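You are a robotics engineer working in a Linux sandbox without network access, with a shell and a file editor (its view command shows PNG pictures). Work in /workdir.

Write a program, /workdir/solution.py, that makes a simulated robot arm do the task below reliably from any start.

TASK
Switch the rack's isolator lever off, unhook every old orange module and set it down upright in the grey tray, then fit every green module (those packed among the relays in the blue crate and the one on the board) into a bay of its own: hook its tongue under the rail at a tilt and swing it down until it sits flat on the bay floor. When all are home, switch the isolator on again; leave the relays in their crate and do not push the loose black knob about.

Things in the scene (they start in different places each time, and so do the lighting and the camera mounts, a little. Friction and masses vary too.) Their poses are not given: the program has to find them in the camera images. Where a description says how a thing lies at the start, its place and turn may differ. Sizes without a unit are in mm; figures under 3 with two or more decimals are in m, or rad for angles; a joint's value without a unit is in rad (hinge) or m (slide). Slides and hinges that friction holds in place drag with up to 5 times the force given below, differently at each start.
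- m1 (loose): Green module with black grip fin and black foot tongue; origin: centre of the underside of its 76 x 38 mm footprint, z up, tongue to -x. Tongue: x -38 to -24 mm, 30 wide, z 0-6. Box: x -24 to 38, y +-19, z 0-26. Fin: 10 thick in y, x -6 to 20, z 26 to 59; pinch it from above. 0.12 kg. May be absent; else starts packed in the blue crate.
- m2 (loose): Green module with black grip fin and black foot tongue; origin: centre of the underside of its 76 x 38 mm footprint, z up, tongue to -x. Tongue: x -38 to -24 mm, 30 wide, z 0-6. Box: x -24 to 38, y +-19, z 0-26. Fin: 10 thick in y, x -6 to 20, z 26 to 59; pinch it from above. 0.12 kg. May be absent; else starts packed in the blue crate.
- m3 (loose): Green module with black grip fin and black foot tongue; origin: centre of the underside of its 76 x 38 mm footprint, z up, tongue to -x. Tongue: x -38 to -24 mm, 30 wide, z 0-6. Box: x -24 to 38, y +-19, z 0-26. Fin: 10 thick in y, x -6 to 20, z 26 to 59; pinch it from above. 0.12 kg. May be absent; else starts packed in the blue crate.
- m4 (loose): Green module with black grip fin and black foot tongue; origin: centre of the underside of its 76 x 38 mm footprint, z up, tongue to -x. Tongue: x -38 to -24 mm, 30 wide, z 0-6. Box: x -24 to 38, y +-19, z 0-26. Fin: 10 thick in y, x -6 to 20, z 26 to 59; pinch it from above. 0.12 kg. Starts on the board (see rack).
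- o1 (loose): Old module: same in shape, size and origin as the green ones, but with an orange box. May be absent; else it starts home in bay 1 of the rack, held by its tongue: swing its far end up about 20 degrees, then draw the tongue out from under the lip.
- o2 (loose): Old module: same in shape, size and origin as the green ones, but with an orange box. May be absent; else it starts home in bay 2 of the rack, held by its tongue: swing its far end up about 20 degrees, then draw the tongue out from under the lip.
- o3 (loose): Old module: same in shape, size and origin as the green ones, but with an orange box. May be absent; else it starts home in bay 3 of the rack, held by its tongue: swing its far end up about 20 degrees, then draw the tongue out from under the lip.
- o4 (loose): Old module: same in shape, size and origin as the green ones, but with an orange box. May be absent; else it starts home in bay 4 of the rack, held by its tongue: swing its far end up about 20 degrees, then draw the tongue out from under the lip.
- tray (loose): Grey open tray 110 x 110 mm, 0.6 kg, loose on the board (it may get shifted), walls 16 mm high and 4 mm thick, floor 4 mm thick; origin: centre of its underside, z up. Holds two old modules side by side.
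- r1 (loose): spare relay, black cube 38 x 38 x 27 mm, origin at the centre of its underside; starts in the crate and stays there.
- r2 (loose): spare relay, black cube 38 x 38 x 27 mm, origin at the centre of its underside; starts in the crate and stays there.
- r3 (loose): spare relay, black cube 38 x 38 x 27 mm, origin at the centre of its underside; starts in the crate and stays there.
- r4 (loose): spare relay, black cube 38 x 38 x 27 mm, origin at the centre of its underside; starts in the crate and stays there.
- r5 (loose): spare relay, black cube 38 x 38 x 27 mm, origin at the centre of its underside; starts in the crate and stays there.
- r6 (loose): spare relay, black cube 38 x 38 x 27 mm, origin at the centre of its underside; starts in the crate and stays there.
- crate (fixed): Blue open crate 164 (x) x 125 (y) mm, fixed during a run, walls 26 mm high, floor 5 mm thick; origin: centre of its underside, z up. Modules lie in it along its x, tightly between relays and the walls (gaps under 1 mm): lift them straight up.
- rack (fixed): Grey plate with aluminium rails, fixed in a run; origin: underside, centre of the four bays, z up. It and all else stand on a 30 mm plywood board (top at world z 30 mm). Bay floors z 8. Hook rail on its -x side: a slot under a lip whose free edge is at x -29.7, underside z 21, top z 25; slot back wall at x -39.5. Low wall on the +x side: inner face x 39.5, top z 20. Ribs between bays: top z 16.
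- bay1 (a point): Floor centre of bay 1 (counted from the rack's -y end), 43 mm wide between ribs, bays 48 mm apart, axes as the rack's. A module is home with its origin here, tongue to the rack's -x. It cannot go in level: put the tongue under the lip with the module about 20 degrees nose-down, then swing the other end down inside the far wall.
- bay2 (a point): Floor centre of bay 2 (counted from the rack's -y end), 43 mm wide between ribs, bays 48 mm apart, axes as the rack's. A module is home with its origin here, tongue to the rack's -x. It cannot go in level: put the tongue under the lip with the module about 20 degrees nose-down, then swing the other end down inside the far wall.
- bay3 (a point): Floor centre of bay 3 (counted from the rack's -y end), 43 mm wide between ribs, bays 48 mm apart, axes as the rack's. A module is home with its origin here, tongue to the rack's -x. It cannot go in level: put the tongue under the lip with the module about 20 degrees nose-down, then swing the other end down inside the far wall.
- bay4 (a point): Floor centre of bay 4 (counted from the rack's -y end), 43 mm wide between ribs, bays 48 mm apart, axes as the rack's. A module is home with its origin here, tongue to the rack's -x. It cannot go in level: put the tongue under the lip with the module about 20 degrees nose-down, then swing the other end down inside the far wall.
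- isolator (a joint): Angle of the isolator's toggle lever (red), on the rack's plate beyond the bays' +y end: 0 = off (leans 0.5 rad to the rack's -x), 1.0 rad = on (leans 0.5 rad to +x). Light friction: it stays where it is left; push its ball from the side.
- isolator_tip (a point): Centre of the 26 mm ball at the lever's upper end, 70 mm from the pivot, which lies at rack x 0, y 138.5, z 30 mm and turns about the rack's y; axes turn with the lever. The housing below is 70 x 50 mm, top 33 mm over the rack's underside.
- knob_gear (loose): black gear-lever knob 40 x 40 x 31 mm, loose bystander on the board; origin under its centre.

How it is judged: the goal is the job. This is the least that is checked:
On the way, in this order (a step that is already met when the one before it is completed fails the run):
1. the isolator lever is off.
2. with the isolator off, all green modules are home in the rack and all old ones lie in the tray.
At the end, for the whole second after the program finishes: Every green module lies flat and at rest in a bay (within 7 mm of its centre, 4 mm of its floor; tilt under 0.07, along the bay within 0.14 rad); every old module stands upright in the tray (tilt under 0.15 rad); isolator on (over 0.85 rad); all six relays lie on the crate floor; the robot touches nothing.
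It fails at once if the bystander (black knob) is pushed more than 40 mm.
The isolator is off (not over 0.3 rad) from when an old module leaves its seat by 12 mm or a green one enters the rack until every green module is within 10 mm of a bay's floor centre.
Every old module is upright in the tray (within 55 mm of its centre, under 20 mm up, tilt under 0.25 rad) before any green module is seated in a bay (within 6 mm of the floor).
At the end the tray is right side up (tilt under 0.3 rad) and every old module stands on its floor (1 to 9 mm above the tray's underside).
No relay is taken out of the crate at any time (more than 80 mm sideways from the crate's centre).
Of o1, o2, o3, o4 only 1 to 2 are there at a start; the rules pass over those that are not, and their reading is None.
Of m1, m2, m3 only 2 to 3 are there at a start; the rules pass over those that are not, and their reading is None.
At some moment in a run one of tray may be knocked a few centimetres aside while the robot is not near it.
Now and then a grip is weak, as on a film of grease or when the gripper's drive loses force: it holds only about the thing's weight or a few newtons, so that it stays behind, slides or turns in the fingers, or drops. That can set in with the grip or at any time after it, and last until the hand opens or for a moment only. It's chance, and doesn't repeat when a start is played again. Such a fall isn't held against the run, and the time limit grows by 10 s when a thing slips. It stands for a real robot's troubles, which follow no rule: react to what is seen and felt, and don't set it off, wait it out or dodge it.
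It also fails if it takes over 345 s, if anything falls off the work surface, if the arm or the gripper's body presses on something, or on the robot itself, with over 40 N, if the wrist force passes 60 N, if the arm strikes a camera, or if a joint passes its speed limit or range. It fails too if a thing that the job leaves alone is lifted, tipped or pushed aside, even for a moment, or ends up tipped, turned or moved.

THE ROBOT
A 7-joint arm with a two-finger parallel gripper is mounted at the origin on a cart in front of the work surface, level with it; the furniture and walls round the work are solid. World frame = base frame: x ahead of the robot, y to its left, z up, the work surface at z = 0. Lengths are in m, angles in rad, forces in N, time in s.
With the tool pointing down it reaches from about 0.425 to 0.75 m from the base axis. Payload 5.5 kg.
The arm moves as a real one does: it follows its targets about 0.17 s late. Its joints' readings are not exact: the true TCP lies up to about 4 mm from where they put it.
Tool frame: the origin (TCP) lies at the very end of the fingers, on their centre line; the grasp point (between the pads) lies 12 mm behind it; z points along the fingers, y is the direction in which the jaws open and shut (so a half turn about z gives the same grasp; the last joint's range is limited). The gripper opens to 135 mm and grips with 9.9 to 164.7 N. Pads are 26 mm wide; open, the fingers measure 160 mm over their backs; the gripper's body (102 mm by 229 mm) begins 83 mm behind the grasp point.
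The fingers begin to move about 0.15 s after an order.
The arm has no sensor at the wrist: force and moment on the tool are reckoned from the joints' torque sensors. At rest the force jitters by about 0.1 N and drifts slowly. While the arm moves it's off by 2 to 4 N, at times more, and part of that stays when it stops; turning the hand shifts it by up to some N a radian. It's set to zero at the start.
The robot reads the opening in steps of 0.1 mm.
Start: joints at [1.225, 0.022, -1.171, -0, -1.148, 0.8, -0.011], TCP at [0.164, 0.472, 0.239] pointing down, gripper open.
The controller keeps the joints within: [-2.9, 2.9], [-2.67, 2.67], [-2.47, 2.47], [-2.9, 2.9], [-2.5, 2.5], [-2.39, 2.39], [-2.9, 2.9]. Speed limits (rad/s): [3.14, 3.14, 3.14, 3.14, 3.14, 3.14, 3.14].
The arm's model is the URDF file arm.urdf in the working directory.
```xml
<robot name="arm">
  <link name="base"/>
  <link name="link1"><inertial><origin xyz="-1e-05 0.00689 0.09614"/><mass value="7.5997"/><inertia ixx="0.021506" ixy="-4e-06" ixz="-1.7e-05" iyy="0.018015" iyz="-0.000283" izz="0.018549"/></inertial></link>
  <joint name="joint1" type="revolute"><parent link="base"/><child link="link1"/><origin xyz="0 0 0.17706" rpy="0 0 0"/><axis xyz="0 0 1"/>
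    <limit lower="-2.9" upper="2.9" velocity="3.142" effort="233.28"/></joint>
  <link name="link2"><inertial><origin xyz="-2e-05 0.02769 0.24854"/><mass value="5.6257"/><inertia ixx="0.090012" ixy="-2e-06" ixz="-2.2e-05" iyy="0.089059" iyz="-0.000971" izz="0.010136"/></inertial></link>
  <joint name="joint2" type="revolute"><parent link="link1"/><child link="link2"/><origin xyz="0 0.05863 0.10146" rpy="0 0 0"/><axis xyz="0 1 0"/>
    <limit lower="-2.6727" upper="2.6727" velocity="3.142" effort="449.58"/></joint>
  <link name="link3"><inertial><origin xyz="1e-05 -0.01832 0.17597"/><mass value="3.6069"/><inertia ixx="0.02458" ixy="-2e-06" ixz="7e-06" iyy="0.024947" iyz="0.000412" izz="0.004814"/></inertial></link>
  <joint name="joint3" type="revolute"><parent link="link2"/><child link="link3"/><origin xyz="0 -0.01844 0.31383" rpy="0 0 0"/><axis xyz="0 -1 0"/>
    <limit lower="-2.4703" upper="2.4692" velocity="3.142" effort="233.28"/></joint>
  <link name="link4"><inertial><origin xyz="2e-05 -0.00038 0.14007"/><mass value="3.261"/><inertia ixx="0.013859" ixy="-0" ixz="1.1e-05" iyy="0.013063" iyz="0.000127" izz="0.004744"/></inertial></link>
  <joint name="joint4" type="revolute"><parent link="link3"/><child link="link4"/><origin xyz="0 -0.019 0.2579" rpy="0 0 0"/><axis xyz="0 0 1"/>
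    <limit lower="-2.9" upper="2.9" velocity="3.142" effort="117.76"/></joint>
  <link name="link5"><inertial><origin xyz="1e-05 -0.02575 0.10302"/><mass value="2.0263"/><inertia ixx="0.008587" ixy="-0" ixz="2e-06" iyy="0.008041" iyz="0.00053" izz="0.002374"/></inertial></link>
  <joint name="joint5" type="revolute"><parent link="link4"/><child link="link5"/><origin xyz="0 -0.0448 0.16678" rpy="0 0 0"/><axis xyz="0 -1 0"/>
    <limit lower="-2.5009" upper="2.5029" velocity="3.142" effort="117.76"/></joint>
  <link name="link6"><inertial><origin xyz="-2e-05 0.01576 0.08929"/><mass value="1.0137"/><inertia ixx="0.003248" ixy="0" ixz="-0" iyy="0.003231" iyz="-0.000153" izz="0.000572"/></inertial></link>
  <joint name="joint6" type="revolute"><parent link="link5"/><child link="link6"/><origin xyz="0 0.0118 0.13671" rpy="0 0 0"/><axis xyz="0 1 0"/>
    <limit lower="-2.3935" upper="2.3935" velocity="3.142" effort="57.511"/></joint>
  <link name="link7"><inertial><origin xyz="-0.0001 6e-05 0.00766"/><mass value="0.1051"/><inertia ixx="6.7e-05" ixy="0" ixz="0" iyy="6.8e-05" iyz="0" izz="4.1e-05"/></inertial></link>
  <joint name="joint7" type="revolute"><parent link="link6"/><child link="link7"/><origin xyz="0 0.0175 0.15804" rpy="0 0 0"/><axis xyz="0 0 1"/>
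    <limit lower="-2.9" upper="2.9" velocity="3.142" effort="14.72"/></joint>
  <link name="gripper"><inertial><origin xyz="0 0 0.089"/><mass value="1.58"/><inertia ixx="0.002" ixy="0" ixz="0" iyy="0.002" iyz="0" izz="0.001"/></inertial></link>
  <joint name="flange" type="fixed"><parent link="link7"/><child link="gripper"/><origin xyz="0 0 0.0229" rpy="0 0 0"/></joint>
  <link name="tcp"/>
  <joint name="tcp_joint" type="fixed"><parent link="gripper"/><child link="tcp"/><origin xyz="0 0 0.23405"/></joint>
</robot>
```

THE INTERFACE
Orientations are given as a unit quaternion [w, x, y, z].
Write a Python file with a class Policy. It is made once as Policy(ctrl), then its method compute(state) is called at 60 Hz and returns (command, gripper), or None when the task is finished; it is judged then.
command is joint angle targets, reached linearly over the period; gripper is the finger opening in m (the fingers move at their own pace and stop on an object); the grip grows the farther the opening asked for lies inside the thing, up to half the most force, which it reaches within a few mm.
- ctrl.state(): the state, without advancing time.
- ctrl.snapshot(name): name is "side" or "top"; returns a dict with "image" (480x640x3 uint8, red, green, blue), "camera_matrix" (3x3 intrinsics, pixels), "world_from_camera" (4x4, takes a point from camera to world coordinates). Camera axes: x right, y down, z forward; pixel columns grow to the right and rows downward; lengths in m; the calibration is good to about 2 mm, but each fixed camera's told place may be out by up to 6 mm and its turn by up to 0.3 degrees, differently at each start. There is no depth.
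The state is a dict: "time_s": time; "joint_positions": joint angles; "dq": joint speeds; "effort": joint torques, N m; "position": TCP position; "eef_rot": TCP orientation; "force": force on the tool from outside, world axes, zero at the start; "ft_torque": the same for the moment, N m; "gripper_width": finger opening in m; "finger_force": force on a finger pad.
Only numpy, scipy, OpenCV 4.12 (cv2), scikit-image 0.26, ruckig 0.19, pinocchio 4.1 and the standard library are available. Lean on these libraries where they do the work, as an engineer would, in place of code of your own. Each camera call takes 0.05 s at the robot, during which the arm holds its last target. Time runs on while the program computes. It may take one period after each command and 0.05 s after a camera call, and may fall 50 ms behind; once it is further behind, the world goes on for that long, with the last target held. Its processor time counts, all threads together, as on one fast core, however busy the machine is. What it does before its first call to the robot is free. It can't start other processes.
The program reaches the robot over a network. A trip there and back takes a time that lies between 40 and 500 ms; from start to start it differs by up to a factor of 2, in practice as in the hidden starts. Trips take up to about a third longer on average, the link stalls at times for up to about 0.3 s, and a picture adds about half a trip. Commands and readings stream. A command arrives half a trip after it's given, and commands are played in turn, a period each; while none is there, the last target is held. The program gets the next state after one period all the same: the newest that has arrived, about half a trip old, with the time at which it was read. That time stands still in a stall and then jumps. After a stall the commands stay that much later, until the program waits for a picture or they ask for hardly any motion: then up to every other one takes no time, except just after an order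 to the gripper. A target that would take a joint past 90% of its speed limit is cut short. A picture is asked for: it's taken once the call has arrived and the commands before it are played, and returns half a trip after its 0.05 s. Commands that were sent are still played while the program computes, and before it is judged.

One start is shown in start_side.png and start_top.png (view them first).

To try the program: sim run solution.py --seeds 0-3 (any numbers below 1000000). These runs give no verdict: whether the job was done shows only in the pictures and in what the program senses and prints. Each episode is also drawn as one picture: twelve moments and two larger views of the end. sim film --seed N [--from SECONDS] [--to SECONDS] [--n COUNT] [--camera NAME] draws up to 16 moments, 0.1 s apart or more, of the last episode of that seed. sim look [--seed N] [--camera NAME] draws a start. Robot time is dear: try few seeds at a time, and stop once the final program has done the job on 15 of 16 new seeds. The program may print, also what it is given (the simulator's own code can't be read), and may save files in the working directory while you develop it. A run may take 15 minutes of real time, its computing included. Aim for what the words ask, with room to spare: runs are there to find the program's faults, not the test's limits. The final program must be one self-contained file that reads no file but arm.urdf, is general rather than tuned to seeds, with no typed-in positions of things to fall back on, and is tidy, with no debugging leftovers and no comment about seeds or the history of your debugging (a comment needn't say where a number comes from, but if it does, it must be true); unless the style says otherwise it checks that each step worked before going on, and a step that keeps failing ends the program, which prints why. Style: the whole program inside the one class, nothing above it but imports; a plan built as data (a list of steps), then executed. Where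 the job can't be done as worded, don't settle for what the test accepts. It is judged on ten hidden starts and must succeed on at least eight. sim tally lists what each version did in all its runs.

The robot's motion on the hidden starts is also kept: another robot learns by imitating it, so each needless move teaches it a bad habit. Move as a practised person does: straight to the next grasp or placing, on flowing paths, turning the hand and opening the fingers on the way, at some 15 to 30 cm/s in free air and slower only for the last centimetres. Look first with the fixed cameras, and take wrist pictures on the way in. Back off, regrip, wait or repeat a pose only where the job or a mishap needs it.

View /workdir/start_side.png

View /workdir/start_top.png

```bash
cd /workdir; ls -la; sim --help; sim run --help; sim look --help; sim film --help; nproc; which python python3; python3 -V
```

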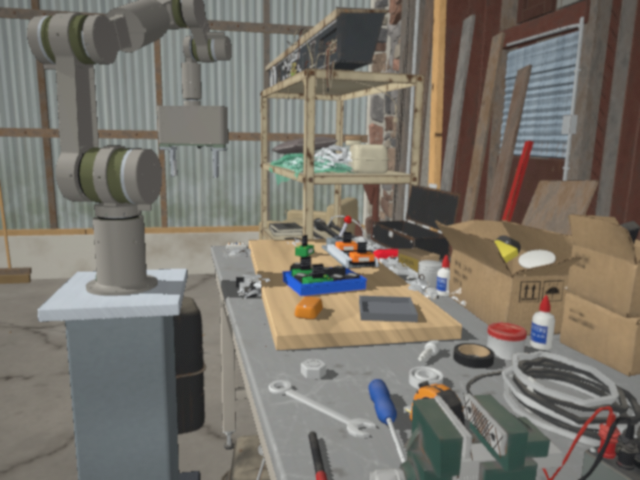

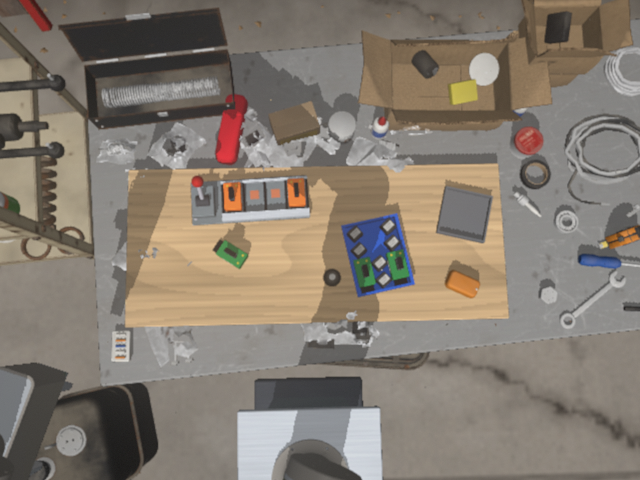

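```text
total 740
drwxr-xr-x  3 agent agent   4096 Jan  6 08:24 .
drwxr-xr-x 23 root  root    4096 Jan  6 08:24 ..
-rw-r--r--  1 agent agent   3487 Jan  1  1970 arm.urdf
drwxr-xr-x  2 agent agent   4096 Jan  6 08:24 pics
-rw-r--r--  1 agent agent 350823 Jan  1  1970 start_side.png
-rw-r--r--  1 agent agent 388490 Jan  1  1970 start_top.png
usage: sim [-h] {run,look,film,tally} ...

positional arguments:
  {run,look,film,tally}

options:
  -h, --help            show this help message and exit
usage: sim run [-h] [--seeds SEEDS] [--film] program

positional arguments:
  program

options:
  -h, --help     show this help message and exit
  --seeds SEEDS
  --film
usage: sim look [-h] [--seed SEED] [--camera CAMERA]

options:
  -h, --help       show this help message and exit
  --seed SEED
  --camera CAMERA
usage: sim film [-h] [--seed SEED] [--from START] [--to STOP] [--n N]
                [--camera CAMERA]

options:
  -h, --help       show this help message and exit
  --seed SEED
  --from START
  --to STOP
  --n N
  --camera CAMERA
4
/bin/python
/bin/python3
Python 3.13.15
```

```bash
cd /workdir; cat arm.urdf | head -5; ls pics; for s in 0 1 2 3; do sim look --seed $s --camera top; done; sim look --seed 0 --camera side; sim look --seed 0; ls pics; sim tally; python -c "import matplotlib; print(matplotlib.__version__)"; pip list 2>/dev/null
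```

```text
<robot name="arm">
  <link name="base"/>
  <link name="link1"><inertial><origin xyz="-1e-05 0.00689 0.09614"/><mass value="7.5997"/><inertia ixx="0.021506" ixy="-4e-06" ixz="-1.7e-05" iyy="0.018015" iyz="-0.000283" izz="0.018549"/></inertial></link>
  <joint name="joint1" type="revolute"><parent link="base"/><child link="link1"/><origin xyz="0 0 0.17706" rpy="0 0 0"/><axis xyz="0 0 1"/>
    <limit lower="-2.9" upper="2.9" velocity="3.142" effort="233.28"/></joint>
picture: /workdir/pics/look_1.png
picture: /workdir/pics/look_2.png
picture: /workdir/pics/look_3.png
picture: /workdir/pics/look_4.png
picture: /workdir/pics/look_5.png
picture: /workdir/pics/look_6.png
look_1.png
look_2.png
look_3.png
look_4.png
look_5.png
look_6.png
no runs yet
Traceback (most recent call last):
  File "<string>", line 1, in <module>
    import matplotlib; print(matplotlib.__version__)
    ^^^^^^^^^^^^^^^^^
ModuleNotFoundError: No module named 'matplotlib'
```

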